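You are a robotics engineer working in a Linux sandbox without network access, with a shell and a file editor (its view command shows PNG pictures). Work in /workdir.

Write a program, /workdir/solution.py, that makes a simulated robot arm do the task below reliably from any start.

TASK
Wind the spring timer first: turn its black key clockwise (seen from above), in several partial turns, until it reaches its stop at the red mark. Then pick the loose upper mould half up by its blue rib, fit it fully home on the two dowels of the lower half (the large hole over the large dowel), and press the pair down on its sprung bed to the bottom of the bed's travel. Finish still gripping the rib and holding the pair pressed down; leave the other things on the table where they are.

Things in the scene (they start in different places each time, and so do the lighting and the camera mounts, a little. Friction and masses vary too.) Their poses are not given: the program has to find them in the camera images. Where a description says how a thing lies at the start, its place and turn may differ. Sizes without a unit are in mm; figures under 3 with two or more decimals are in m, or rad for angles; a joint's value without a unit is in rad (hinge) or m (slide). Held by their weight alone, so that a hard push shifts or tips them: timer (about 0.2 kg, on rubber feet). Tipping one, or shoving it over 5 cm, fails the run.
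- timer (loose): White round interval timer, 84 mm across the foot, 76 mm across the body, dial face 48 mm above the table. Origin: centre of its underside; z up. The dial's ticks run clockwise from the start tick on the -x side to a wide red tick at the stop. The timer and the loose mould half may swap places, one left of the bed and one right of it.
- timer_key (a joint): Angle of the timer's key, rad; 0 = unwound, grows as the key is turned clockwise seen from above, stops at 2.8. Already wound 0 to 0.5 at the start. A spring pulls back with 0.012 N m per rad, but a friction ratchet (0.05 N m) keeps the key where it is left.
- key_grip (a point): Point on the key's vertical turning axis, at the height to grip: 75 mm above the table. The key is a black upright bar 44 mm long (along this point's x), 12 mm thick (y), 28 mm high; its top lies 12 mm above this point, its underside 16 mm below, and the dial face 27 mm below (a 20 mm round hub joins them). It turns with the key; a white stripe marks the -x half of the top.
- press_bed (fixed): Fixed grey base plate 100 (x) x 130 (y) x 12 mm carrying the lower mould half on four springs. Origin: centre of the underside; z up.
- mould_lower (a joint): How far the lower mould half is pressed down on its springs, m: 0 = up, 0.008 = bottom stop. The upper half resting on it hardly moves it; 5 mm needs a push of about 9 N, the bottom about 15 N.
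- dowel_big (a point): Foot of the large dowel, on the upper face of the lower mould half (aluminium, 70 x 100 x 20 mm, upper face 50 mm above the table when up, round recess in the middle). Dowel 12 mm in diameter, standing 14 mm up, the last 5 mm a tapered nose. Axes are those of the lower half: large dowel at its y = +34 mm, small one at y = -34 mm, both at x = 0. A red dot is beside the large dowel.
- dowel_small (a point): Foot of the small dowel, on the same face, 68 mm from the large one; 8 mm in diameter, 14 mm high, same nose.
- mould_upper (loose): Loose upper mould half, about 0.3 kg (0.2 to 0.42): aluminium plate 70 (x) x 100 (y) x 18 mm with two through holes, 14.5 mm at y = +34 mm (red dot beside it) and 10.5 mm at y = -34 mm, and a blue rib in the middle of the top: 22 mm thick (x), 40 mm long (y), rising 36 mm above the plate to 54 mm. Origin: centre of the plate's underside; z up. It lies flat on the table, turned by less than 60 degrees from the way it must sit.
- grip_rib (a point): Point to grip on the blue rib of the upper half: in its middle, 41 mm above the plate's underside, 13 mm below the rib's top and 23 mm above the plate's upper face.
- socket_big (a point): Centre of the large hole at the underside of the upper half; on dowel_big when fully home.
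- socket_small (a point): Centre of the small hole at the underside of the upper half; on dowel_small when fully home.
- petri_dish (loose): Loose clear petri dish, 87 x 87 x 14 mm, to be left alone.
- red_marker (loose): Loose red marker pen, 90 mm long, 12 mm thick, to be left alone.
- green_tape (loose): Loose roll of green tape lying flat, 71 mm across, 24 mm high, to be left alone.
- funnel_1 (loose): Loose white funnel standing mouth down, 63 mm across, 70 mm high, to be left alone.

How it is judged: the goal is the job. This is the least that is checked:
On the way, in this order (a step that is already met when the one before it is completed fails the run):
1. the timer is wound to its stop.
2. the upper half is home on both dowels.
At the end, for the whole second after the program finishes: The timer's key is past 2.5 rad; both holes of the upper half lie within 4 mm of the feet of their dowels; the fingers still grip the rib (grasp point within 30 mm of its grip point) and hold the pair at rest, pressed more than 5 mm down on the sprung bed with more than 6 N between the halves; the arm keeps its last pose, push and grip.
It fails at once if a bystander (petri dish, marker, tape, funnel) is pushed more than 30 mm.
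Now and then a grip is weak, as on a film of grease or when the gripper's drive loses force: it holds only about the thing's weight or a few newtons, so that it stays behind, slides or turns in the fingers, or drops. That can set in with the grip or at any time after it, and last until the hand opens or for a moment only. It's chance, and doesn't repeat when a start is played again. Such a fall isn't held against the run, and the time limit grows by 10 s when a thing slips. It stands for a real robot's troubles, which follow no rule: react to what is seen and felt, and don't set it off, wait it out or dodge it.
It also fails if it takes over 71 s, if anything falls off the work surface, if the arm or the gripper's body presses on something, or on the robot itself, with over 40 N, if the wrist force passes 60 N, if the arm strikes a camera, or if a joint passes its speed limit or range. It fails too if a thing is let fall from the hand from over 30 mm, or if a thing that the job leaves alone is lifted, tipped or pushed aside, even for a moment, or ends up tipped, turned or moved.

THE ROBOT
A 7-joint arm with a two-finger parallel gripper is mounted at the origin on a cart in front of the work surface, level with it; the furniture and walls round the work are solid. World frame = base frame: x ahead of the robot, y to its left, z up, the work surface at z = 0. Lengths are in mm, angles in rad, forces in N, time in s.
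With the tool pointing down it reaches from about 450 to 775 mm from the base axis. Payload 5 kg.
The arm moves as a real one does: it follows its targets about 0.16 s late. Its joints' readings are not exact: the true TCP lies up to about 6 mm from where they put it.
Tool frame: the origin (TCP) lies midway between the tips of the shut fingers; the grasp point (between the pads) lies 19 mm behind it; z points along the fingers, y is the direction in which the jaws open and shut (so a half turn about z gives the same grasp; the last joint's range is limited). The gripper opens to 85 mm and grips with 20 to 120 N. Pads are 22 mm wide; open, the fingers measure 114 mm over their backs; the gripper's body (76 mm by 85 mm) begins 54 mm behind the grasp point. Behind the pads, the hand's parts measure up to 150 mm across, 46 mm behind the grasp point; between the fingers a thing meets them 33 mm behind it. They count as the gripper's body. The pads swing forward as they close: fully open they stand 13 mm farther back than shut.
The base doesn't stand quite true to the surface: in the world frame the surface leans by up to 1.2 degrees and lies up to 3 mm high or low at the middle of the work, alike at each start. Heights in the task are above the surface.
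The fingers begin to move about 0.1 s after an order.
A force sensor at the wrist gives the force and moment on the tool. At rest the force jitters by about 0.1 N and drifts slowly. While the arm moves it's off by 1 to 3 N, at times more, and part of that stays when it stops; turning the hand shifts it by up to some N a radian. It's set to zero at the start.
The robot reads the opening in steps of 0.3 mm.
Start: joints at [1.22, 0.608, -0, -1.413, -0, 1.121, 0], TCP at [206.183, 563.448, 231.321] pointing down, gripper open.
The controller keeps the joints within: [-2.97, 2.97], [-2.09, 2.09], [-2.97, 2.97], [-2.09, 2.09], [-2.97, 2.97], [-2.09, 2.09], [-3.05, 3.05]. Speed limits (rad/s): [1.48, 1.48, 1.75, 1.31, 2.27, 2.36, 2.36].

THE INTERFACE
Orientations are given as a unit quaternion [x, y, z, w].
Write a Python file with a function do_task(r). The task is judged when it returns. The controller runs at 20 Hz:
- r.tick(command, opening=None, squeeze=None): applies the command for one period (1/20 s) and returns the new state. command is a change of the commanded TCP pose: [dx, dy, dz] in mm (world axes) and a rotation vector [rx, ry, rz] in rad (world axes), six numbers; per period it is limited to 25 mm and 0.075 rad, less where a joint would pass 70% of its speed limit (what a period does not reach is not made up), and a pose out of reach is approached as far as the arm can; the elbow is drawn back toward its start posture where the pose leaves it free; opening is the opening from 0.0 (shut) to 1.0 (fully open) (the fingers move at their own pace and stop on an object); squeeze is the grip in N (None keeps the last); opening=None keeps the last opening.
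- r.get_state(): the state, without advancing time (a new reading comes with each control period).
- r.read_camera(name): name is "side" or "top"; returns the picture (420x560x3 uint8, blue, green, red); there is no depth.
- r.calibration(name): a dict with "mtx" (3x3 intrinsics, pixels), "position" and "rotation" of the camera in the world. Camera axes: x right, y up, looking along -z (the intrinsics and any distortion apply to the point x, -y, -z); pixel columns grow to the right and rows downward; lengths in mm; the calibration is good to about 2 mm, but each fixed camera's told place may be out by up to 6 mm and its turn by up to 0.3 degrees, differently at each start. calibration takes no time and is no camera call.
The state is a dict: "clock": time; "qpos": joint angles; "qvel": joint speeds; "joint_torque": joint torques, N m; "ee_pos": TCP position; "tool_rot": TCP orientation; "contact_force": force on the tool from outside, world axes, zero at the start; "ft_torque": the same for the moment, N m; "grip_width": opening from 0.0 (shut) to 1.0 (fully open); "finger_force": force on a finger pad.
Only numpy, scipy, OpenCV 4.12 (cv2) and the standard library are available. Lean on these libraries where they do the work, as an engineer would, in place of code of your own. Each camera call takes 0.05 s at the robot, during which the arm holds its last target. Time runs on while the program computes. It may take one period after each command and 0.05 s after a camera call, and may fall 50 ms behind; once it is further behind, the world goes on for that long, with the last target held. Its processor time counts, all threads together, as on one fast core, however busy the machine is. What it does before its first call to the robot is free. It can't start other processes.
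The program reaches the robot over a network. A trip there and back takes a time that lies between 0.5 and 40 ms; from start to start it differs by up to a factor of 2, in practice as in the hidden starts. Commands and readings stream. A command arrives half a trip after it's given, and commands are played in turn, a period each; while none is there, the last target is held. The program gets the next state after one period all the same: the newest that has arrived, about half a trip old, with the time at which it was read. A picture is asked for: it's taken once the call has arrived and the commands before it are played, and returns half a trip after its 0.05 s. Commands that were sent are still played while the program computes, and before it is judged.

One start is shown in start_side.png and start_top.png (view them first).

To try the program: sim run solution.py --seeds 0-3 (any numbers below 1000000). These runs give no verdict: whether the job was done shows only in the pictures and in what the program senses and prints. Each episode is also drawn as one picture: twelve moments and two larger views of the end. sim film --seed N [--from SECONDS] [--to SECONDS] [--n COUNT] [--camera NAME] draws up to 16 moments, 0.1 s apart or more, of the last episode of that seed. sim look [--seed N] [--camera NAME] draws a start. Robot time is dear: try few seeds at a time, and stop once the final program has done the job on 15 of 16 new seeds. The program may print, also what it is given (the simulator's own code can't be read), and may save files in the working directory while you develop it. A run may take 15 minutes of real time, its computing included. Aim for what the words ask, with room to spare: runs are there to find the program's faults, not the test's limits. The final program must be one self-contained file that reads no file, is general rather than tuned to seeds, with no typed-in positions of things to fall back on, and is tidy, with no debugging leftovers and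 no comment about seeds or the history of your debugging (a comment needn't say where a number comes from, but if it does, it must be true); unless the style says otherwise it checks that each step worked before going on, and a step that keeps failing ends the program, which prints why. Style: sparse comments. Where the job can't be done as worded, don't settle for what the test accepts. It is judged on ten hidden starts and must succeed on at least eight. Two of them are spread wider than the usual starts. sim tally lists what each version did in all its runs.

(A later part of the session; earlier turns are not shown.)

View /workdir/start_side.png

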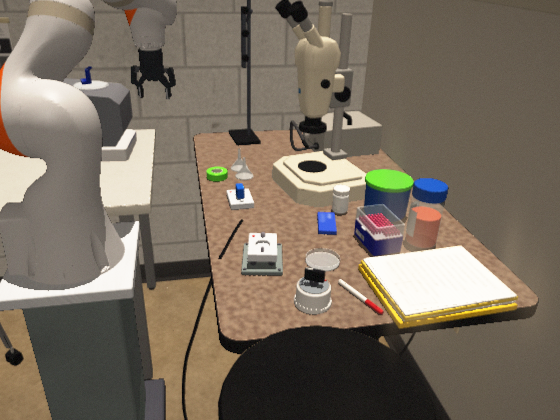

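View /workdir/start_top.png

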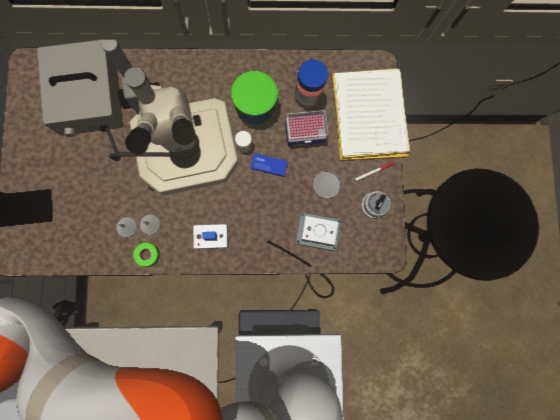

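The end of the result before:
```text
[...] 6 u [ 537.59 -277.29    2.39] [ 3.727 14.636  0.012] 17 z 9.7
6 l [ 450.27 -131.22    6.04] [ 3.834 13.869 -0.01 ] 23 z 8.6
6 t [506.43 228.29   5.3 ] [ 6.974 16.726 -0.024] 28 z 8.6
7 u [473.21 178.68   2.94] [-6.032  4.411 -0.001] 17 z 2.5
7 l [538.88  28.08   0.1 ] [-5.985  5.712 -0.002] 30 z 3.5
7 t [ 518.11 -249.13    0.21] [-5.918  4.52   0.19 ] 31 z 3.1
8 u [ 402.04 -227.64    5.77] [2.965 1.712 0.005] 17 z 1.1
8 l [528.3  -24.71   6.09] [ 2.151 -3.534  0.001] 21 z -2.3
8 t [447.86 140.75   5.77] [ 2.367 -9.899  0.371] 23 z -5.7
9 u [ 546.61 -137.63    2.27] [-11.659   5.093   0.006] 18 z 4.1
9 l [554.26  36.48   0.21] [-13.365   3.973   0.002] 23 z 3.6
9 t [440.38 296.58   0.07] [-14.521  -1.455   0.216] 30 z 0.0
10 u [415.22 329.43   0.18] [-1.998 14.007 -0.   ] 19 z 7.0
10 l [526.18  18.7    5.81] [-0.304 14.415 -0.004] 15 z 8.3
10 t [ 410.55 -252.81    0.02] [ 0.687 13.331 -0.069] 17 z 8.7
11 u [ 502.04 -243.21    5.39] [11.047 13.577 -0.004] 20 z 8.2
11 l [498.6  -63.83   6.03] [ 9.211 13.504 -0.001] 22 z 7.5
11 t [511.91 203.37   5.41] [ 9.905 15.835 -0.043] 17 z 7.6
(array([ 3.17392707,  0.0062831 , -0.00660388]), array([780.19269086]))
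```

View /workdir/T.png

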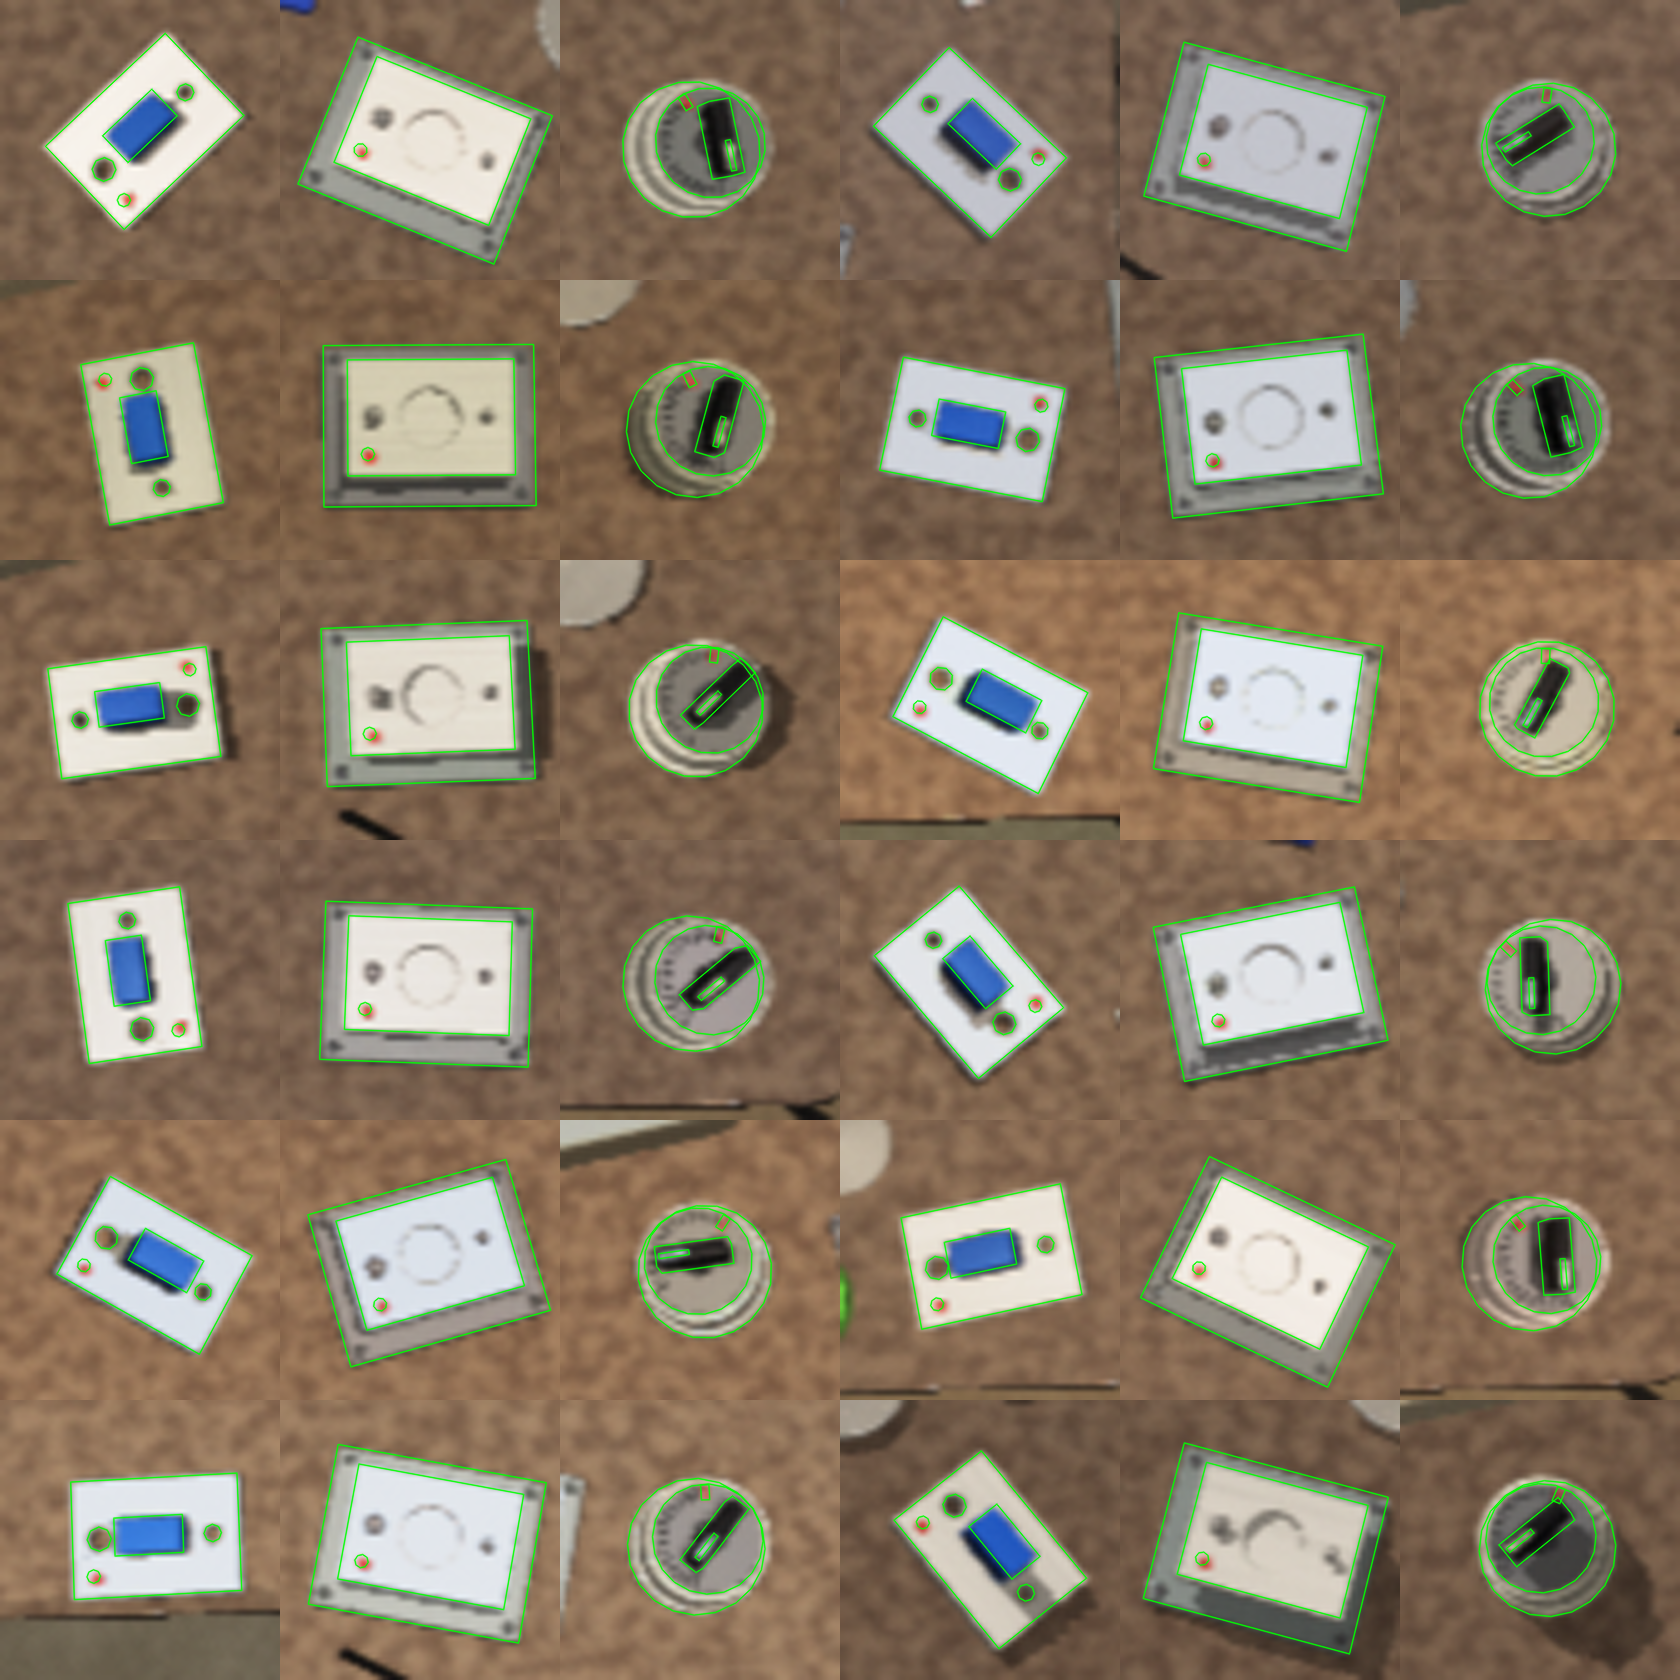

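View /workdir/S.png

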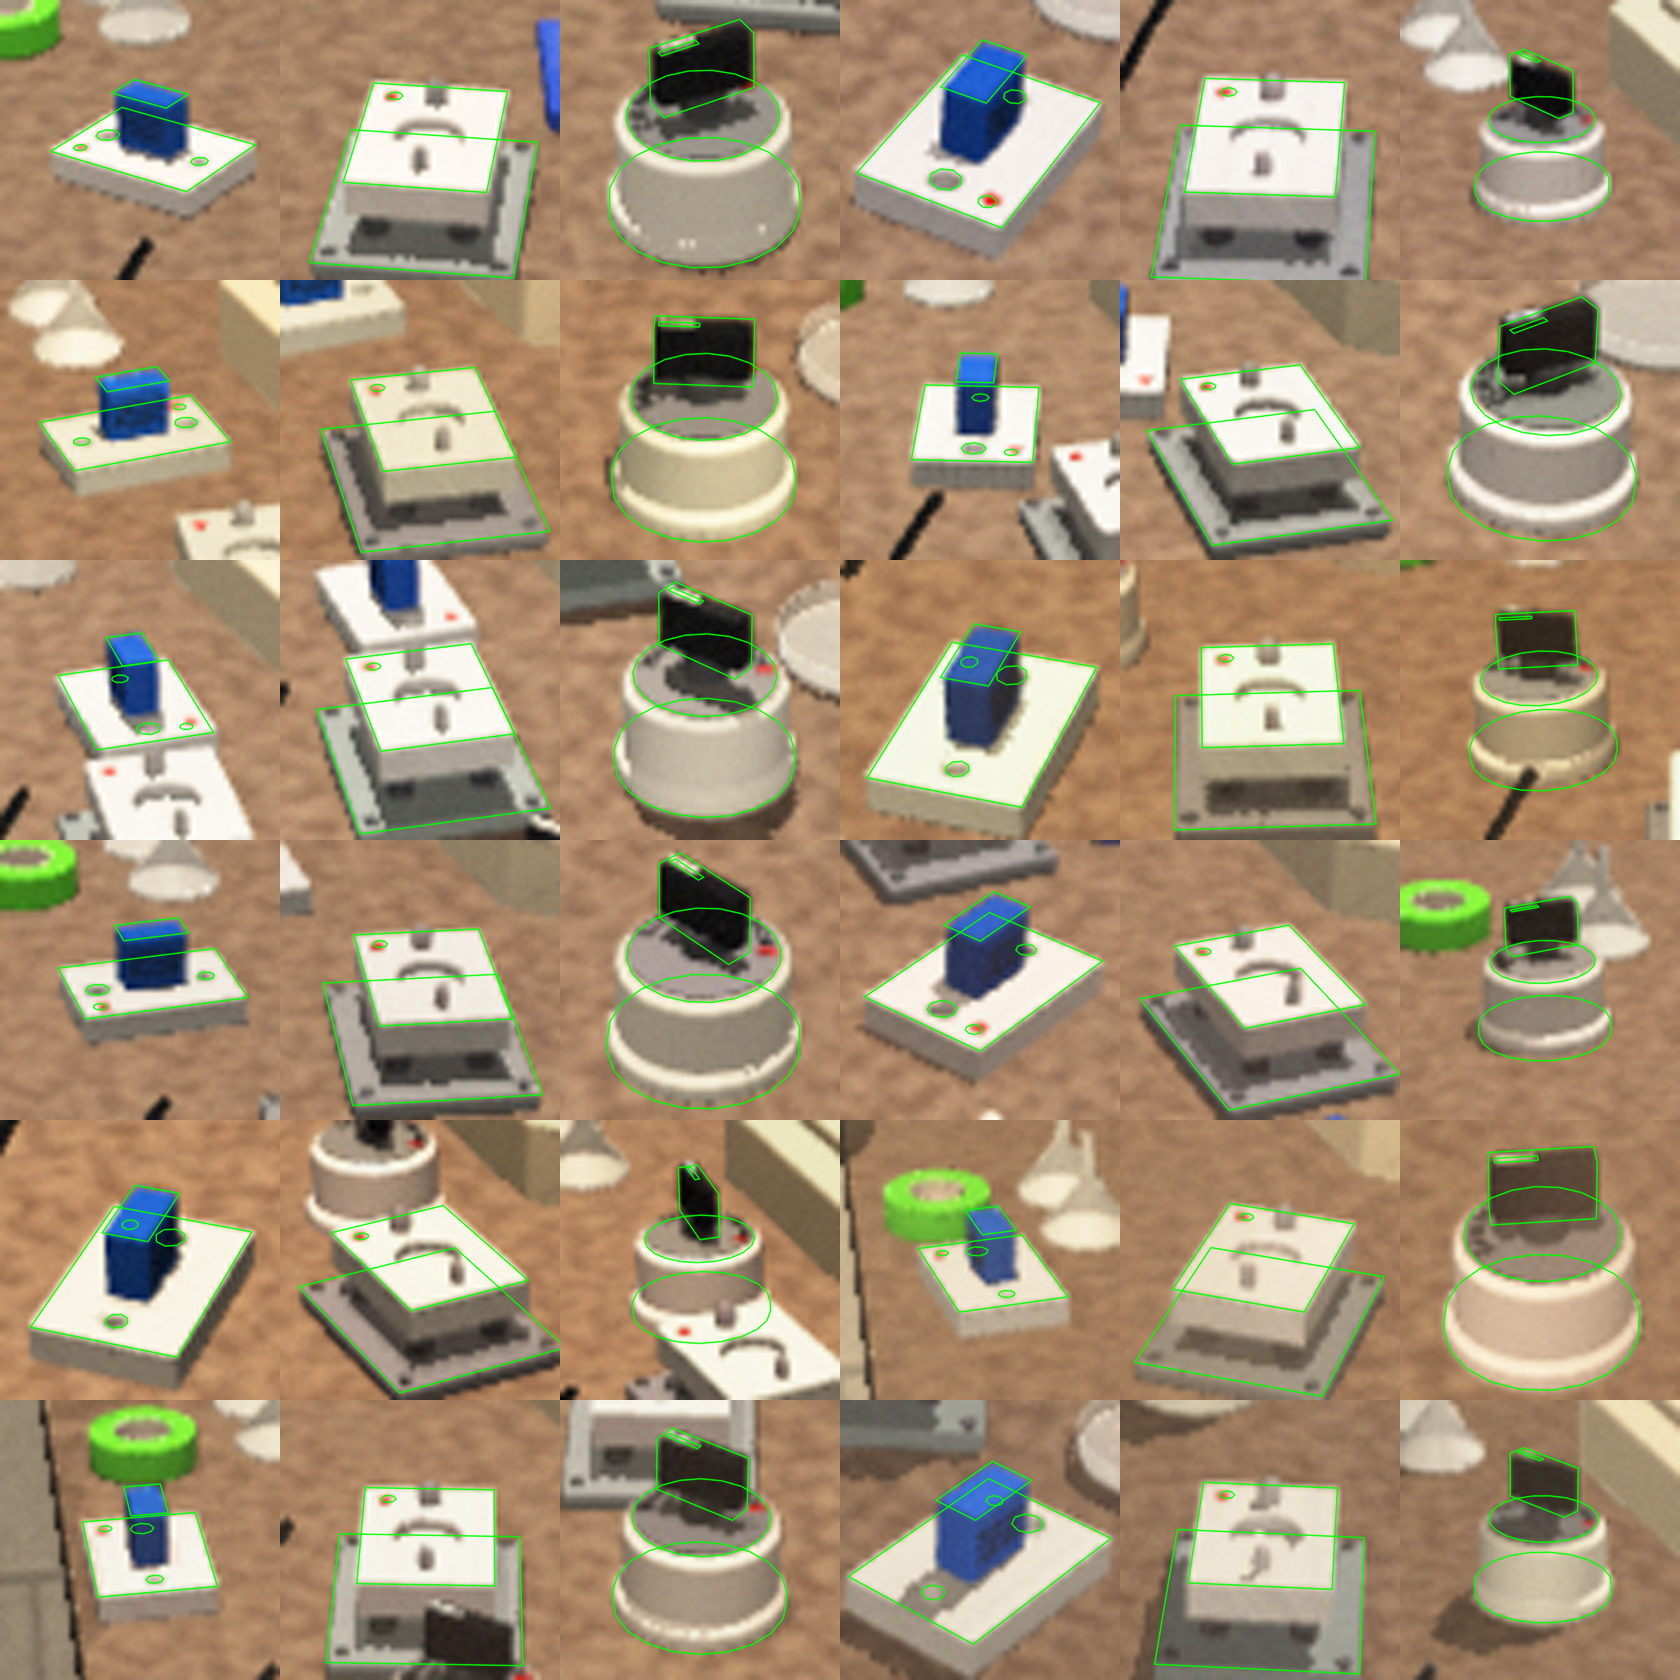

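```bash
cd /workdir; sed -i 's/^DOT = .*/DOT = (-23.0, 37.0)/; s/^SURFACE = .*/SURFACE = np.array([2.0, 0.0, -0.006])/' vis.py
cat > exp1_tail.py <<'E'
import pickle
LOG=[];PICS=[]
class Arm:
    def __init__(s,r):
        s.r=r;s.state=r.get_state();s.sync();s.tag=''
    def sync(s):
        s.pos=s.state['ee_pos'].copy();s.rot=Rotation.from_quat(s.state['tool_rot'])
        x=s.rot.apply([1,0,0]);q=s.state['qpos'];ref=q[0]-q[6]
        s.yaw=ref+wrap(np.arctan2(x[1],x[0])-ref)
    def step(s,pos=None,yaw=None,width=None,squeeze=None):
        pos=s.pos if pos is None else pos; yaw=s.yaw if yaw is None else yaw
        rot=Rotation.from_euler('xz',[np.pi,yaw])
        s.state=s.r.tick([*(pos-s.pos),*(rot*s.rot.inv()).as_rotvec()],None if width is None else width/85,squeeze)
        s.pos,s.rot,s.yaw=np.array(pos,float),rot,yaw
        LOG.append(dict(s.state,cmd=s.pos.copy(),yaw=s.yaw,tag=s.tag,w=width))
    def wait(s,n,**k):
        for _ in range(n): s.step(**k)
    def move(s,pos=None,yaw=None,v=250,w=1.1):
        p0,y0=s.pos.copy(),s.yaw
        pos=p0 if pos is None else np.array(pos,float);yaw=y0 if yaw is None else yaw
        T=max(np.linalg.norm(pos-p0)/v,abs(yaw-y0)/w);n=int(T*20)+6
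        u=np.minimum(np.minimum(np.arange(1,n+1),np.arange(n,0,-1)),6);u=np.cumsum(u)/u.sum()
        for a in u: s.step(p0+a*(pos-p0),y0+a*(yaw-y0))
    def pic(s):
        PICS.append((s.tag,s.state,s.r.read_camera('top'),s.r.read_camera('side')))
def do_task(r):
  try:
    a=Arm(r);v=View(r.read_camera('top'),r.calibration('top'))
    u,l,t=find_upper(v),find_lower(v),find_timer(v);print(u,l,t)
    a.tag='go';a.move([330,350,150],yaw=t[2]+np.pi/2);a.move([470,0,130]);z=surface_z(*t[:2]);a.move([*t[:2],z+125]);a.wait(10);print(a.pos-a.state['ee_pos']);a.pic()
    a.tag='down';a.move([*t[:2],z+68],v=100);a.wait(10)
    def probe(w0,w1):
        a.wait(10,width=w0,squeeze=20);f0=a.state['contact_force'].copy();d=heading(a.yaw+np.pi/2)
        for w in np.arange(w0,w1-3,-1.5):
            a.step(width=w);f=(a.state['contact_force']-f0)@d
            if abs(f)>.6:break
        W=a.state['grip_width']*85;print('touch',W,f);a.wait(3);a.wait(6,width=w0);return d*np.sign(f)*-(W-w1)/2
    a.tag='p1';o=probe(75,44);a.wait(3,width=85);a.tag='m';a.move(a.pos+o,yaw=t[2]);a.wait(6)
    a.tag='p2';o2=probe(40,12);a.tag='m';a.move(a.pos+o2);a.wait(5);print(o,o2)
    a.tag='grip';a.wait(15,width=0,squeeze=40);a.pic()
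    a.tag='press';f0=a.state['contact_force'][2]
    for i in range(40):
        a.step(a.pos-[0,0,.1])
        if a.state['contact_force'][2]-f0>6:break
    a.wait(8);a.tag='turn';rem=(t[2]-t[3])%(2*np.pi);y0=a.yaw
    a.move(yaw=y0-rem+.25,w=.9);a.tag='creep'
    for i in range(30):a.step(yaw=a.yaw-.015)
    a.wait(5);a.tag='open';a.wait(12,width=60);a.move(a.pos+[0,0,60]);a.pic()
    a.tag='go';z=surface_z(*u[:2]);psi=u[2]+np.pi/2;az=np.arctan2(u[1],u[0]);psi=az+wrap(psi-az,np.pi)
    a.move([*u[:2],z+125],yaw=psi);a.wait(8,width=0);a.pic();a.tag='ribtop';a.move([*u[:2],z+68]);a.wait(8);f0=a.state['contact_force'][2]
    for i in range(60):
        a.step(a.pos-[0,0,.4])
        if a.state['contact_force'][2]-f0>3:break
    a.wait(8);a.move(a.pos+[0,0,40])
  finally:
    pickle.dump((LOG,PICS),open('/workdir/log.pkl','wb'))
E
cat vis.py exp1_tail.py > exp1.py; sim run exp1.py --seeds 0
cat > pl.py <<'E'
import pickle,sys,numpy as np
from scipy.spatial.transform import Rotation as R
np.set_printoptions(suppress=True,linewidth=200,precision=2,floatmode='fixed')
L=pickle.load(open(sys.argv[1],'rb'))[0];t0,t1,st=map(float,sys.argv[2:5])
for e in [e for e in L if t0<=e['clock']<=t1][::int(st)]:
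    x=R.from_quat(e['tool_rot']).apply([1,0,0]);dy=(np.arctan2(x[1],x[0])-e['yaw']+np.pi)%(2*np.pi)-np.pi
    print('%.2f'%e['clock'],e['tag'],e['ee_pos'].round(1),e['ee_pos']-e['cmd'],'%.2f %.3f'%(e['yaw'],dy),'F',e['contact_force'],'M',(e['ft_torque']*1000).astype(int),'w %.1f'%(e['grip_width']*85),e['w'],'%.1f'%e['finger_force'])
E
python3 pl.py log.pkl 0 7 5; python3 pl.py log.pkl 7 14 1
```

```text
seed 0: stopped at 26.48 s: the force at the wrist passed 60 N (26.48 s, 0.25 s of it while the program computed)
  peaks (forces smoothed over 0.04 s; joint_speed as a share of its limit): {'wrist_N': 60.78, 'joint_speed': 0.4}
  printed:
    [462.68640522 204.48085034   0.76871836] [554.3946245  -62.87826009   5.89527081] [ 4.72318748e+02 -2.51781578e+02  1.74268222e-01  3.66519143e+00]
    [-0.00192678 -0.0506708   0.00113165]
    touch 45.17740046838407 -0.0913273663260719
    touch 14.881967213114754 1.1856878479930657
    [-0.57978359 -0.10207326  0.        ] [ 0.24984853 -1.41915801 -0.        ]
seed 0 drawn, picture: /workdir/pics/film_13_0.png
1 run
0.37 go [206.20 563.40 231.30] [-0.99  1.69  0.64] 1.22 -0.004 F [-0.04 -0.07 -0.09] M [ -1 -12   2] w 85.0 None 0.0
0.62 go [211.70 553.90 227.60] [-15.08  26.07   9.86] 1.31 -0.063 F [-1.78  1.92 -0.01] M [69 39 -3] w 85.0 None 0.0
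0.87 go [236.00 513.00 212.00] [-20.26  35.98  13.56] 1.43 -0.088 F [-0.66 -0.56 -0.85] M [4 8 3] w 85.0 None 0.0
1.12 go [265.30 462.80 192.80] [-20.43  36.52  13.77] 1.56 -0.089 F [-1.16  1.05  0.07] M [ 1 -4 -4] w 85.0 None 0.0
1.37 go [294.80 411.90 173.40] [-20.43  36.52  13.76] 1.68 -0.089 F [-0.43  2.55 -1.02] M [10  6 -6] w 85.0 None 0.0
1.62 go [321.10 366.20 156.10] [-8.93 16.17  6.09] 1.75 -0.041 F [-0.08  0.06  0.24] M [-79 -27   2] w 85.0 None 0.0
1.87 go [331.80 345.30 150.10] [-9.50 23.49  1.67] 1.75 -0.003 F [-0.19  0.90  0.06] M [72 33  1] w 85.0 None 0.0
2.12 go [348.60 304.60 147.40] [-15.27  39.32   2.25] 1.75 0.000 F [-1.19  0.15  1.18] M [30 25  1] w 85.0 None 0.0
2.37 go [370.90 249.30 144.20] [-15.52  40.40   2.31] 1.75 0.000 F [-1.10  0.37 -0.50] M [ 16   6 -10] w 85.0 None 0.0
2.62 go [393.50 192.90 141.00] [-15.55  40.50   2.31] 1.75 0.000 F [-0.57 -0.28 -0.35] M [-1 10  0] w 85.0 None 0.0
2.87 go [416.00 136.50 137.80] [-15.58  40.58   2.31] 1.75 -0.000 F [-0.13 -0.74  0.41] M [ 5 12  4] w 85.0 None 0.0
3.12 go [438.60  80.20 134.60] [-15.60  40.65   2.32] 1.75 -0.000 F [ 0.35  0.41 -0.63] M [-7 -2  8] w 85.0 None 0.0
3.37 go [460.00  26.20 131.50] [-9.22 24.35  1.41] 1.75 -0.000 F [-0.03 -2.14 -0.26] M [-69 -20  -2] w 85.0 None 0.0
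3.62 go [469.20  -0.60 130.10] [-0.94 19.40  0.21] 1.75 -0.000 F [-0.51  0.60 -1.02] M [34 -7 -5] w 85.0 None 0.0
3.87 go [470.60 -37.20 129.80] [-0.08 40.78  0.25] 1.75 0.000 F [ 0.76  1.13 -0.43] M [40  7 -8] w 85.0 None 0.0
4.12 go [471.40 -95.10 129.40] [ 0.14 42.82  0.26] 1.75 0.000 F [ 0.33 -1.02  0.28] M [ 1  1 10] w 85.0 None 0.0
4.37 go [ 472.00 -154.90  129.10] [ 0.17 42.96  0.27] 1.75 -0.000 F [-1.47  0.62 -0.83] M [ 0 14 -1] w 85.0 None 0.0
4.62 go [ 472.50 -214.00  128.80] [ 0.23 31.79  0.21] 1.75 -0.000 F [ 0.02 -1.32 -0.04] M [-66  10  -1] w 85.0 None 0.0
4.87 go [ 472.30 -247.80  128.50] [0.01 4.01 0.01] 1.75 -0.001 F [-0.02 -1.37  0.18] M [-66  14  -1] w 85.0 None 0.0
5.12 go [ 472.30 -251.60  128.50] [-0.00  0.19 -0.01] 1.75 -0.000 F [-0.51  0.11 -0.16] M [17  8 -5] w 85.0 None 0.0
5.53 down [ 472.40 -251.80  128.20] [ 0.03 -0.02  4.42] 1.75 0.000 F [-0.41 -0.00  0.58] M [ -7   3 -13] w 85.0 None 0.0
5.78 down [ 472.40 -251.80  117.80] [ 0.10 -0.06 15.37] 1.75 0.000 F [-0.16 -0.76  0.81] M [-6 22 -1] w 85.0 None 0.0
6.03 down [ 472.40 -251.80   95.50] [ 0.07 -0.05 16.10] 1.75 0.000 F [-0.24  0.42  0.95] M [ 2  5 -2] w 85.0 None 0.0
6.28 down [ 472.30 -251.80   76.30] [-0.03  0.02  4.81] 1.75 0.000 F [-1.11 -0.14 -0.46] M [-1  7 -2] w 85.0 None 0.0
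6.53 down [ 472.30 -251.80   71.80] [-0.02  0.01  0.26] 1.75 0.000 F [-0.49 -0.12 -0.03] M [0 5 5] w 85.0 None 0.0
6.78 p1 [ 472.30 -251.80   71.50] [ 0.00 -0.00  0.01] 1.75 0.000 F [-0.31  0.01  0.20] M [-2  8 17] w 85.0 75 0.0
7.03 p1 [ 472.30 -251.80   71.50] [ 0.00 -0.01  0.00] 1.75 0.000 F [-0.28  0.11  0.10] M [ 2  7 -1] w 74.9 75 0.0
7.08 p1 [ 472.30 -251.80   71.50] [-0.00 -0.01 -0.00] 1.75 -0.000 F [-0.30  0.11  0.15] M [-6 13 -5] w 74.9 75 0.0
7.12 p1 [ 472.30 -251.80   71.50] [-0.00 -0.00 -0.00] 1.75 0.000 F [-0.35 -0.01  0.09] M [ 8 17 -7] w 74.9 75 0.0
7.17 p1 [ 472.30 -251.80   71.50] [ 0.00 -0.01 -0.00] 1.75 0.000 F [-0.38  0.19  0.04] M [ 2  6 -3] w 74.9 75 0.0
7.22 p1 [ 472.30 -251.80   71.50] [ 0.00 -0.00  0.00] 1.75 0.000 F [-0.35  0.10  0.15] M [ 1 18 11] w 74.9 75 0.0
7.28 p1 [ 472.30 -251.80   71.50] [ 0.00 -0.00 -0.00] 1.75 0.000 F [-0.30  0.13  0.08] M [1 5 2] w 74.9 75.0 0.0
7.33 p1 [ 472.30 -251.80   71.50] [ 0.00 -0.01 -0.00] 1.75 -0.000 F [-0.25  0.14  0.18] M [-7 12  4] w 74.9 73.5 0.0
7.38 p1 [ 472.30 -251.80   71.50] [ 0.00 -0.00 -0.00] 1.75 0.000 F [-0.14  0.12  0.13] M [-18  14   1] w 74.9 72.0 0.0
7.42 p1 [ 472.30 -251.80   71.50] [ 0.00 -0.00 -0.00] 1.75 -0.000 F [-0.41  0.12 -0.01] M [-4 21  2] w 73.9 70.5 0.0
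7.47 p1 [ 472.30 -251.80   71.50] [ 0.00 -0.00 -0.00] 1.75 0.000 F [-0.32  0.14 -0.01] M [  2   9 -10] w 72.3 69.0 0.0
7.53 p1 [ 472.30 -251.80   71.50] [ 0.00 -0.01  0.00] 1.75 -0.000 F [-0.34  0.10  0.09] M [-11   6   7] w 70.7 67.5 0.0
7.58 p1 [ 472.30 -251.80   71.50] [ 0.00 -0.01 -0.00] 1.75 0.000 F [-0.32  0.14  0.06] M [ 9 17  9] w 69.4 66.0 0.0
7.62 p1 [ 472.30 -251.80   71.50] [ 0.00 -0.00  0.00] 1.75 0.000 F [-0.40  0.13  0.02] M [-18  -3   3] w 67.8 64.5 0.0
7.67 p1 [ 472.30 -251.80   71.50] [ 0.01 -0.00 -0.00] 1.75 0.000 F [-0.37  0.10  0.11] M [  0  13 -16] w 66.4 63.0 0.0
7.72 p1 [ 472.30 -251.80   71.50] [ 0.00 -0.01 -0.00] 1.75 0.000 F [-0.43  0.04  0.08] M [-1  7 -9] w 64.8 61.5 0.0
7.78 p1 [ 472.30 -251.80   71.50] [ 0.00 -0.01 -0.00] 1.75 -0.000 F [-0.34  0.12  0.07] M [  0  26 -18] w 63.2 60.0 0.0
7.83 p1 [ 472.30 -251.80   71.50] [ 0.00 -0.00 -0.00] 1.75 0.000 F [-0.34  0.13  0.03] M [-3 12  0] w 61.9 58.5 0.0
7.88 p1 [ 472.30 -251.80   71.50] [-0.00 -0.01 -0.00] 1.75 0.000 F [-0.31  0.20 -0.01] M [ 0 10  7] w 60.3 57.0 0.0
7.92 p1 [ 472.30 -251.80   71.50] [-0.00 -0.00 -0.00] 1.75 -0.000 F [-0.32  0.17  0.08] M [0 6 0] w 58.7 55.5 0.0
7.97 p1 [ 472.30 -251.80   71.50] [ 0.01 -0.00 -0.00] 1.75 0.000 F [-0.41  0.07  0.12] M [0 3 3] w 57.4 54.0 0.0
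8.03 p1 [ 472.30 -251.80   71.50] [ 0.00 -0.01 -0.00] 1.75 0.000 F [-0.29  0.01  0.06] M [ 1  2 -7] w 55.8 52.5 0.0
8.07 p1 [ 472.30 -251.80   71.50] [-0.00 -0.00 -0.00] 1.75 0.000 F [-0.23  0.21  0.09] M [ 0 12  3] w 54.2 51.0 0.0
8.12 p1 [ 472.30 -251.80   71.50] [ 0.00 -0.00 -0.00] 1.75 0.000 F [-0.37  0.11  0.13] M [20 14  4] w 52.9 49.5 0.0
8.18 p1 [ 472.30 -251.80   71.50] [ 0.01 -0.00  0.00] 1.75 0.000 F [-0.28  0.16  0.12] M [-13  16  -2] w 51.3 48.0 0.0
8.22 p1 [ 472.30 -251.80   71.50] [-0.00 -0.01 -0.00] 1.75 0.000 F [-0.30  0.04  0.20] M [ 9  0 -3] w 49.7 46.5 0.0
8.28 p1 [ 472.30 -251.80   71.50] [ 0.00 -0.01 -0.00] 1.75 0.000 F [-0.24  0.15  0.06] M [ 0 17 -8] w 48.4 45.0 0.0
8.32 p1 [ 472.30 -251.80   71.50] [-0.00 -0.01 -0.00] 1.75 0.000 F [-0.30 -0.05  0.06] M [ 0 17  0] w 46.8 43.5 0.0
8.38 p1 [ 472.30 -251.80   71.50] [-0.00 -0.01 -0.00] 1.75 -0.000 F [-0.26  0.12 -0.10] M [-8  4 -3] w 45.2 42.0 0.0
8.43 p1 [ 472.30 -251.80   71.50] [-0.01  0.00 -0.00] 1.75 0.000 F [-2.09  0.12  1.41] M [ -2 256  15] w 43.8 None 0.9
8.47 p1 [ 472.30 -251.80   71.60] [ 0.00 -0.02  0.08] 1.75 0.000 F [-1.97  0.54  6.07] M [130 416  19] w 43.3 None 20.8
8.53 p1 [ 472.30 -251.80   71.60] [-0.00 -0.02  0.09] 1.75 0.000 F [-1.59  0.53  4.73] M [ 80 310  14] w 43.3 None 20.7
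8.57 p1 [ 472.30 -251.80   71.60] [-0.01 -0.02  0.09] 1.75 0.000 F [-1.49  0.44  4.61] M [ 89 309  13] w 43.3 75 20.7
8.62 p1 [ 472.30 -251.80   71.60] [-0.00 -0.02  0.09] 1.75 0.000 F [-1.45  0.43  4.63] M [ 98 309  27] w 43.3 75 20.7
8.68 p1 [ 472.30 -251.80   71.60] [-0.01 -0.02  0.06] 1.75 -0.000 F [-0.59  0.19  0.01] M [15 25  1] w 45.7 75 0.0
8.72 p1 [ 472.30 -251.80   71.50] [ 0.00 -0.01  0.02] 1.75 0.000 F [-0.17  0.12  0.12] M [-16  14   5] w 52.9 75 0.0
8.78 p1 [ 472.30 -251.80   71.50] [-0.00  0.00 -0.00] 1.75 0.000 F [-0.08  0.06  0.15] M [-6 14 -4] w 60.1 75 0.0
8.82 p1 [ 472.30 -251.80   71.50] [-0.00 -0.00  0.00] 1.75 0.000 F [-0.30  0.06  0.04] M [ 2 16  4] w 67.2 75 0.0
8.88 p1 [ 472.30 -251.80   71.50] [ 0.00 -0.01  0.00] 1.75 0.000 F [-0.33 -0.01  0.24] M [-5 16 10] w 73.9 85 0.0
8.93 p1 [ 472.30 -251.80   71.50] [ 0.00 -0.01 -0.00] 1.75 -0.000 F [-0.30  0.05  0.18] M [-9  9  9] w 74.9 85 0.0
8.97 p1 [ 472.30 -251.80   71.50] [-0.00 -0.00 -0.00] 1.75 0.000 F [-0.29 -0.03  0.31] M [-4  6 10] w 77.3 85 0.0
9.03 m [ 472.30 -251.80   71.50] [ 0.01 -0.01 -0.00] 1.74 0.009 F [-0.28  0.10  0.37] M [-5 15 -4] w 83.7 None 0.0
9.07 m [ 472.30 -251.80   71.50] [-0.00 -0.03  0.00] 1.72 0.026 F [-0.33 -0.07  0.30] M [-8  3  7] w 85.0 None 0.0
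9.12 m [ 472.30 -251.80   71.50] [ 0.03  0.02 -0.00] 1.69 0.050 F [-0.19  0.01  0.39] M [-7 15 -3] w 85.0 None 0.0
9.18 m [ 472.30 -251.80   71.50] [ 0.03  0.00 -0.00] 1.65 0.077 F [-0.31 -0.07  0.01] M [ 9 10 -7] w 85.0 None 0.0
9.22 m [ 472.30 -251.80   71.50] [ 0.02 -0.01 -0.01] 1.61 0.107 F [-0.53 -0.13 -0.53] M [ 6 11 12] w 85.0 None 0.0
9.28 m [ 472.30 -251.80   71.50] [ 0.02 -0.01 -0.01] 1.56 0.137 F [-0.16 -0.01  0.44] M [11 16 12] w 85.0 None 0.0
9.32 m [ 472.30 -251.80   71.50] [ 0.02 -0.01 -0.02] 1.50 0.160 F [0.24 0.13 0.09] M [-8 -1  9] w 85.0 None 0.0
9.38 m [ 472.20 -251.80   71.50] [ 0.02 -0.00 -0.03] 1.45 0.174 F [-0.32  0.01  0.40] M [ 4  5 10] w 85.0 None 0.0
9.43 m [ 472.20 -251.80   71.50] [ 0.01  0.01 -0.04] 1.39 0.182 F [0.02 0.41 1.34] M [ 7 20  2] w 85.0 None 0.0
9.47 m [ 472.20 -251.80   71.50] [ 0.01  0.02 -0.05] 1.34 0.187 F [-0.24 -0.47  0.79] M [-10   4  -7] w 85.0 None 0.0
9.53 m [ 472.20 -251.80   71.50] [ 0.01  0.03 -0.06] 1.28 0.190 F [-0.24  0.41 -0.37] M [-9 -4 -2] w 85.0 None 0.0
9.57 m [ 472.10 -251.80   71.40] [ 0.01  0.03 -0.06] 1.23 0.192 F [ 0.57 -0.11 -0.18] M [-11   2   2] w 85.0 None 0.0
9.62 m [ 472.10 -251.80   71.40] [ 0.01  0.04 -0.06] 1.18 0.192 F [ 1.47 -0.12  0.70] M [ 3 -3  2] w 85.0 None 0.0
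9.68 m [ 472.10 -251.80   71.40] [ 0.00  0.04 -0.07] 1.12 0.193 F [ 0.78 -0.67  1.04] M [-9 -4  2] w 85.0 None 0.0
9.72 m [ 472.10 -251.80   71.50] [ 0.01  0.04 -0.06] 1.07 0.193 F [-0.46  0.09 -0.82] M [-21  -3   0] w 85.0 None 0.0
9.78 m [ 472.10 -251.80   71.40] [ 0.01  0.04 -0.06] 1.01 0.193 F [ 0.10  0.42 -0.01] M [-5 -7  7] w 85.0 None 0.0
9.82 m [ 472.00 -251.80   71.50] [ 0.01  0.04 -0.06] 0.96 0.193 F [ 0.70  0.29 -0.03] M [-4  3 -8] w 85.0 None 0.0
9.88 m [ 472.00 -251.80   71.50] [ 0.02  0.04 -0.06] 0.91 0.193 F [-0.49  0.39  0.28] M [ 14 -17 -12] w 85.0 None 0.0
9.93 m [ 472.00 -251.80   71.50] [ 0.02  0.04 -0.06] 0.85 0.194 F [-0.16  0.61 -0.69] M [ 0 -8  1] w 85.0 None 0.0
9.97 m [ 472.00 -251.80   71.50] [ 0.02  0.03 -0.05] 0.80 0.194 F [-1.41  0.74 -0.22] M [-9 -1  2] w 85.0 None 0.0
10.03 m [ 472.00 -251.80   71.50] [ 0.02  0.03 -0.05] 0.74 0.194 F [-0.04  1.50 -1.35] M [-4  0 -7] w 85.0 None 0.0
10.07 m [ 472.00 -251.80   71.50] [ 0.02  0.03 -0.05] 0.69 0.194 F [ 0.19  1.03 -0.21] M [-5 -5 -3] w 85.0 None 0.0
10.12 m [ 471.90 -251.80   71.50] [ 0.02  0.03 -0.05] 0.63 0.194 F [ 0.47  0.51 -0.80] M [ 0 -4 -7] w 85.0 None 0.0
10.18 m [ 471.90 -251.80   71.50] [ 0.02  0.03 -0.05] 0.58 0.194 F [-0.17  1.04  0.22] M [ -8 -12   1] w 85.0 None 0.0
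10.22 m [ 471.90 -251.80   71.50] [ 0.03  0.03 -0.04] 0.53 0.194 F [-1.27  0.90  0.48] M [ -7 -15   0] w 85.0 None 0.0
10.28 m [ 471.90 -251.80   71.50] [ 0.02  0.03 -0.05] 0.47 0.194 F [-0.87 -0.63  0.18] M [-23 -20  -9] w 85.0 None 0.0
10.32 m [ 471.90 -251.80   71.50] [ 0.03  0.03 -0.04] 0.42 0.194 F [ 0.97 -0.40 -0.12] M [-2  0 -6] w 85.0 None 0.0
10.38 m [ 471.80 -251.80   71.50] [ 0.03  0.03 -0.04] 0.36 0.194 F [ 0.24 -0.73 -0.40] M [-8 -8  3] w 85.0 None 0.0
10.43 m [ 471.80 -251.80   71.50] [ 0.03  0.03 -0.04] 0.31 0.194 F [ 0.63 -0.02  0.23] M [  0 -20  -5] w 85.0 None 0.0
10.47 m [ 471.80 -251.90   71.50] [ 0.03  0.02 -0.04] 0.26 0.185 F [ 0.97 -0.12  0.53] M [ 15 -26   6] w 85.0 None 0.0
10.53 m [ 471.80 -251.90   71.50] [ 0.03  0.03 -0.04] 0.23 0.167 F [ 0.53 -0.50  0.76] M [-10 -18   5] w 85.0 None 0.0
10.57 m [ 471.80 -251.90   71.50] [ 0.02  0.02 -0.04] 0.20 0.144 F [ 0.34 -0.68  0.75] M [-17  -2 -14] w 85.0 None 0.0
10.62 m [ 471.80 -251.90   71.50] [ 0.02  0.02 -0.03] 0.18 0.116 F [ 1.22 -0.91  0.24] M [-13 -15  -8] w 85.0 None 0.0
10.68 m [ 471.80 -251.90   71.50] [ 0.02  0.03 -0.03] 0.17 0.087 F [ 0.85 -0.77  1.29] M [-16 -11  -2] w 85.0 None 0.0
10.72 m [ 471.80 -251.90   71.50] [ 0.02  0.02 -0.02] 0.17 0.056 F [ 0.94 -0.70  0.33] M [ -9 -22 -20] w 85.0 None 0.0
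10.78 m [ 471.70 -251.90   71.50] [-0.01 -0.02 -0.01] 0.17 0.034 F [-0.23 -0.91  0.41] M [-24  -6  -5] w 85.0 None 0.0
10.82 m [ 471.80 -251.90   71.50] [ 0.03  0.03 -0.02] 0.17 0.020 F [ 0.28 -0.92 -0.00] M [ -5 -13  11] w 85.0 None 0.0
10.88 m [ 471.70 -251.90   71.50] [ 0.01  0.02 -0.01] 0.17 0.011 F [ 0.29 -0.51  0.14] M [-22 -19  -9] w 85.0 None 0.0
10.93 m [ 471.70 -251.90   71.50] [ 0.00  0.01 -0.01] 0.17 0.006 F [ 0.51 -0.51  0.05] M [-12 -13  -3] w 85.0 None 0.0
10.97 m [ 471.70 -251.90   71.50] [-0.00  0.01 -0.01] 0.17 0.003 F [ 0.46 -0.44  0.11] M [-12 -26   0] w 85.0 None 0.0
11.03 p2 [ 471.70 -251.90   71.50] [-0.00  0.00 -0.01] 0.17 0.002 F [ 0.44 -0.33  0.18] M [-10 -17   3] w 85.0 40 0.0
11.07 p2 [ 471.70 -251.90   71.50] [-0.01 -0.00 -0.01] 0.17 0.001 F [ 0.36 -0.21 -0.09] M [-16 -15 -14] w 85.0 40 0.0
11.12 p2 [ 471.70 -251.90   71.50] [-0.01 -0.01 -0.01] 0.17 0.001 F [ 0.41 -0.35 -0.15] M [-17 -19   1] w 82.6 40 0.0
11.18 p2 [ 471.70 -251.90   71.50] [-0.01 -0.01 -0.01] 0.17 0.000 F [ 0.25 -0.28 -0.11] M [ -3 -16   4] w 76.3 40 0.0
11.22 p2 [ 471.70 -251.90   71.50] [-0.01 -0.01 -0.01] 0.17 0.000 F [ 0.46 -0.25  0.09] M [ -2 -28  -9] w 69.4 40 0.0
11.28 p2 [ 471.70 -251.90   71.50] [-0.01 -0.00 -0.01] 0.17 0.000 F [ 0.27 -0.25  0.00] M [-19 -18   5] w 62.5 40 0.0
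11.32 p2 [ 471.70 -251.90   71.50] [-0.01 -0.00 -0.01] 0.17 0.000 F [ 0.29 -0.25  0.02] M [-13 -17   6] w 55.0 40 0.0
11.38 p2 [ 471.70 -251.90   71.50] [-0.01  0.00 -0.01] 0.17 0.000 F [ 0.36 -0.41 -0.09] M [-34   1  -7] w 47.6 40 0.0
11.43 p2 [ 471.70 -251.90   71.50] [-0.01 -0.00 -0.01] 0.17 0.000 F [ 0.43 -0.35 -0.12] M [-21 -16  -7] w 40.7 40 0.0
11.47 p2 [ 471.70 -251.90   71.50] [-0.01 -0.00 -0.01] 0.17 0.000 F [ 0.42 -0.29 -0.14] M [-13 -15   5] w 40.1 40 0.0
11.53 p2 [ 471.70 -251.90   71.50] [-0.01 -0.01 -0.01] 0.17 -0.000 F [ 0.37 -0.33 -0.00] M [ -6 -27  -8] w 40.1 40.0 0.0
11.57 p2 [ 471.70 -251.90   71.50] [-0.01 -0.00 -0.01] 0.17 0.000 F [ 0.35 -0.29  0.07] M [-11 -18  -2] w 40.1 38.5 0.0
11.62 p2 [ 471.70 -251.90   71.50] [-0.01 -0.00 -0.01] 0.17 0.000 F [ 0.32 -0.27  0.16] M [-11  -5 -19] w 40.1 37.0 0.0
11.68 p2 [ 471.70 -251.90   71.50] [-0.01 -0.00 -0.01] 0.17 -0.000 F [ 0.32 -0.43 -0.00] M [-17  -9  -6] w 38.8 35.5 0.0
11.72 p2 [ 471.70 -251.90   71.50] [-0.00 -0.00 -0.00] 0.17 -0.000 F [ 0.35 -0.29  0.09] M [ -9 -16 -12] w 37.2 34.0 0.0
11.78 p2 [ 471.70 -251.90   71.50] [-0.01 -0.01 -0.01] 0.17 0.000 F [ 0.45 -0.26  0.06] M [ -5  -4 -11] w 35.9 32.5 0.0
11.82 p2 [ 471.70 -251.90   71.50] [-0.00 -0.00 -0.01] 0.17 0.000 F [ 0.42 -0.25  0.14] M [-13 -25  -2] w 34.3 31.0 0.0
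11.88 p2 [ 471.70 -251.90   71.50] [-0.00 -0.00 -0.01] 0.17 0.000 F [ 0.33 -0.34 -0.06] M [-10 -18   4] w 32.7 29.5 0.0
11.93 p2 [ 471.70 -251.90   71.50] [-0.00 -0.00 -0.01] 0.17 -0.000 F [ 0.28 -0.33  0.10] M [-16  -6   1] w 31.4 28.0 0.0
11.97 p2 [ 471.70 -251.90   71.50] [-0.01 -0.01 -0.01] 0.17 -0.000 F [ 0.45 -0.37 -0.06] M [-14 -27 -10] w 29.8 26.5 0.0
12.03 p2 [ 471.70 -251.90   71.50] [-0.01 -0.00 -0.01] 0.17 0.000 F [ 0.36 -0.33 -0.10] M [-7 -6 -6] w 28.4 25.0 0.0
12.07 p2 [ 471.70 -251.90   71.50] [-0.00 -0.00 -0.01] 0.17 0.000 F [ 0.40 -0.16 -0.00] M [-15 -22   1] w 26.8 23.5 0.0
12.12 p2 [ 471.70 -251.90   71.50] [-0.01 -0.00 -0.01] 0.17 -0.000 F [ 0.46 -0.32  0.01] M [ -9 -11  -4] w 25.2 22.0 0.0
12.18 p2 [ 471.70 -251.90   71.50] [-0.00 -0.00 -0.00] 0.17 0.000 F [ 0.42 -0.33 -0.02] M [-15 -23  -1] w 23.9 20.5 0.0
12.22 p2 [ 471.70 -251.90   71.50] [-0.00 -0.01 -0.00] 0.17 -0.000 F [ 0.30 -0.11  0.03] M [-21  -9  -3] w 22.3 19.0 0.0
12.28 p2 [ 471.70 -251.90   71.50] [-0.00 -0.00 -0.01] 0.17 -0.000 F [ 0.43 -0.33 -0.07] M [  0 -10  -2] w 20.7 17.5 0.0
12.32 p2 [ 471.70 -251.90   71.50] [-0.00 -0.00 -0.00] 0.17 0.000 F [ 0.36 -0.22 -0.01] M [-16  -8 -14] w 19.4 16.0 0.0
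12.38 p2 [ 471.70 -251.90   71.50] [-0.00  0.00 -0.01] 0.17 0.000 F [ 0.38 -0.16 -0.15] M [ -3 -29 -15] w 17.8 14.5 0.0
12.43 p2 [ 471.70 -251.90   71.50] [-0.01 -0.00 -0.01] 0.17 0.000 F [ 0.44 -0.13 -0.13] M [-18   8   0] w 16.2 13.0 0.0
12.47 p2 [ 471.70 -251.90   71.50] [-0.01  0.02 -0.01] 0.17 0.000 F [0.36 0.91 0.86] M [197 -27   9] w 14.9 11.5 0.5
12.53 p2 [ 471.70 -251.80   71.50] [-0.00  0.05 -0.00] 0.17 0.000 F [0.47 0.85 0.39] M [163 -15   0] w 13.3 None 0.5
12.57 p2 [ 471.70 -251.80   71.50] [-0.01  0.06 -0.01] 0.17 0.000 F [0.46 0.29 0.95] M [27 -4 -1] w 12.0 None 4.5
12.62 p2 [ 471.70 -251.90   71.50] [0.01 0.03 0.01] 0.17 0.000 F [0.17 0.28 1.52] M [39 42 -4] w 11.7 None 11.1
12.68 p2 [ 471.70 -251.90   71.50] [0.01 0.02 0.02] 0.17 0.000 F [0.13 0.25 1.32] M [30 47 -1] w 11.7 40 11.1
12.72 p2 [ 471.70 -251.90   71.50] [0.01 0.01 0.02] 0.17 0.000 F [0.09 0.34 1.34] M [19 54 -6] w 11.7 40 11.1
12.78 p2 [ 471.70 -251.90   71.50] [0.00 0.00 0.01] 0.17 0.000 F [ 0.28 -0.21 -0.05] M [-7 -6 11] w 14.1 40 0.0
12.82 p2 [ 471.70 -251.90   71.50] [ 0.00 -0.01  0.00] 0.17 -0.000 F [ 0.46 -0.21  0.07] M [-19 -17 -10] w 21.3 40 0.0
12.88 p2 [ 471.70 -251.90   71.50] [-0.00 -0.00 -0.00] 0.17 -0.000 F [ 0.38 -0.15  0.14] M [ -3 -27   6] w 28.7 40 0.0
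12.93 p2 [ 471.70 -251.90   71.50] [-0.00 -0.00 -0.00] 0.17 0.000 F [ 0.43 -0.23  0.02] M [-12 -29   0] w 36.1 40 0.0
12.97 m [ 471.70 -251.90   71.50] [-0.02  0.11 -0.00] 0.17 -0.000 F [ 0.47 -0.21  0.04] M [-17 -16 -12] w 39.9 None 0.0
13.03 m [ 471.70 -251.90   71.50] [-0.06  0.34 -0.00] 0.17 0.000 F [ 0.47 -0.35  0.04] M [-15 -15   2] w 39.9 None 0.0
13.07 m [ 471.70 -251.90   71.50] [-0.12  0.66 -0.00] 0.17 0.000 F [ 0.58 -0.17 -0.10] M [ -8 -11   0] w 40.1 None 0.0
13.12 m [ 471.80 -252.00   71.50] [-0.16  0.91 -0.00] 0.17 0.000 F [ 0.42 -0.17  0.13] M [ -8 -26  -1] w 40.1 None 0.0
13.18 m [ 471.80 -252.20   71.50] [-0.17  0.95 -0.00] 0.17 0.000 F [ 0.44 -0.14  0.15] M [  2 -17  -8] w 40.1 None 0.0
13.22 m [ 471.80 -252.50   71.50] [-0.15  0.81 -0.00] 0.17 0.000 F [ 0.31 -0.36  0.09] M [ -6 -28 -13] w 40.1 None 0.0
13.28 m [ 471.90 -252.80   71.50] [-0.10  0.54 -0.00] 0.17 0.000 F [ 0.31 -0.15 -0.30] M [-26 -15  -1] w 40.1 None 0.0
13.32 m [ 471.90 -253.00   71.50] [-0.06  0.33 -0.00] 0.17 0.000 F [ 0.51 -0.50 -0.01] M [-14  -9  -2] w 40.1 None 0.0
13.38 m [ 472.00 -253.10   71.50] [-0.04  0.18 -0.01] 0.17 -0.000 F [ 0.44 -0.25 -0.08] M [-12  -4  -3] w 40.1 None 0.0
13.43 m [ 472.00 -253.20   71.50] [-0.02  0.09 -0.01] 0.17 -0.000 F [ 0.40 -0.22  0.12] M [-7 -7  1] w 40.1 None 0.0
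13.47 m [ 472.00 -253.30   71.50] [ 0.00  0.04 -0.00] 0.17 -0.000 F [ 0.23 -0.31  0.00] M [-13 -23  -9] w 40.1 None 0.0
13.53 grip [ 472.00 -253.30   71.50] [-0.00  0.02 -0.00] 0.17 0.000 F [ 0.33 -0.31  0.12] M [-6 -5  1] w 40.1 0 0.0
13.57 grip [ 472.00 -253.30   71.50] [-0.00  0.01 -0.00] 0.17 -0.000 F [ 0.35 -0.30 -0.07] M [-13  -3   0] w 40.1 0 0.0
13.62 grip [ 472.00 -253.30   71.50] [-0.00 -0.00  0.00] 0.17 -0.000 F [ 0.30 -0.29 -0.13] M [-11 -25  -6] w 37.5 0 0.0
13.68 grip [ 472.00 -253.30   71.50] [ 0.00 -0.00 -0.00] 0.17 -0.000 F [ 0.31 -0.20 -0.04] M [-16 -17 -15] w 30.6 0 0.0
13.72 grip [ 472.00 -253.30   71.50] [ 0.00 -0.01  0.00] 0.17 0.000 F [ 0.15 -0.32 -0.07] M [-20  -5  -4] w 23.1 0 0.0
13.78 grip [ 472.00 -253.30   71.50] [-0.00 -0.00 -0.00] 0.17 0.000 F [ 0.28 -0.24  0.01] M [ -5 -13   2] w 15.7 0 0.0
13.82 grip [ 472.00 -253.30   71.50] [ 0.00  0.01 -0.00] 0.17 0.000 F [-0.53  0.34  0.37] M [29 23  0] w 11.2 0 43.9
13.88 grip [ 472.00 -253.30   71.50] [0.00 0.02 0.00] 0.17 0.000 F [0.26 0.10 0.33] M [  6 -29   5] w 11.2 0 43.9
13.93 grip [ 472.00 -253.30   71.50] [ 0.00  0.02 -0.00] 0.17 0.000 F [0.34 0.00 0.30] M [-1 -3  4] w 11.2 0 43.9
13.97 grip [ 472.00 -253.30   71.50] [ 0.00  0.01 -0.00] 0.17 0.000 F [0.15 0.05 0.36] M [  0 -19  -1] w 11.2 0 43.9
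```

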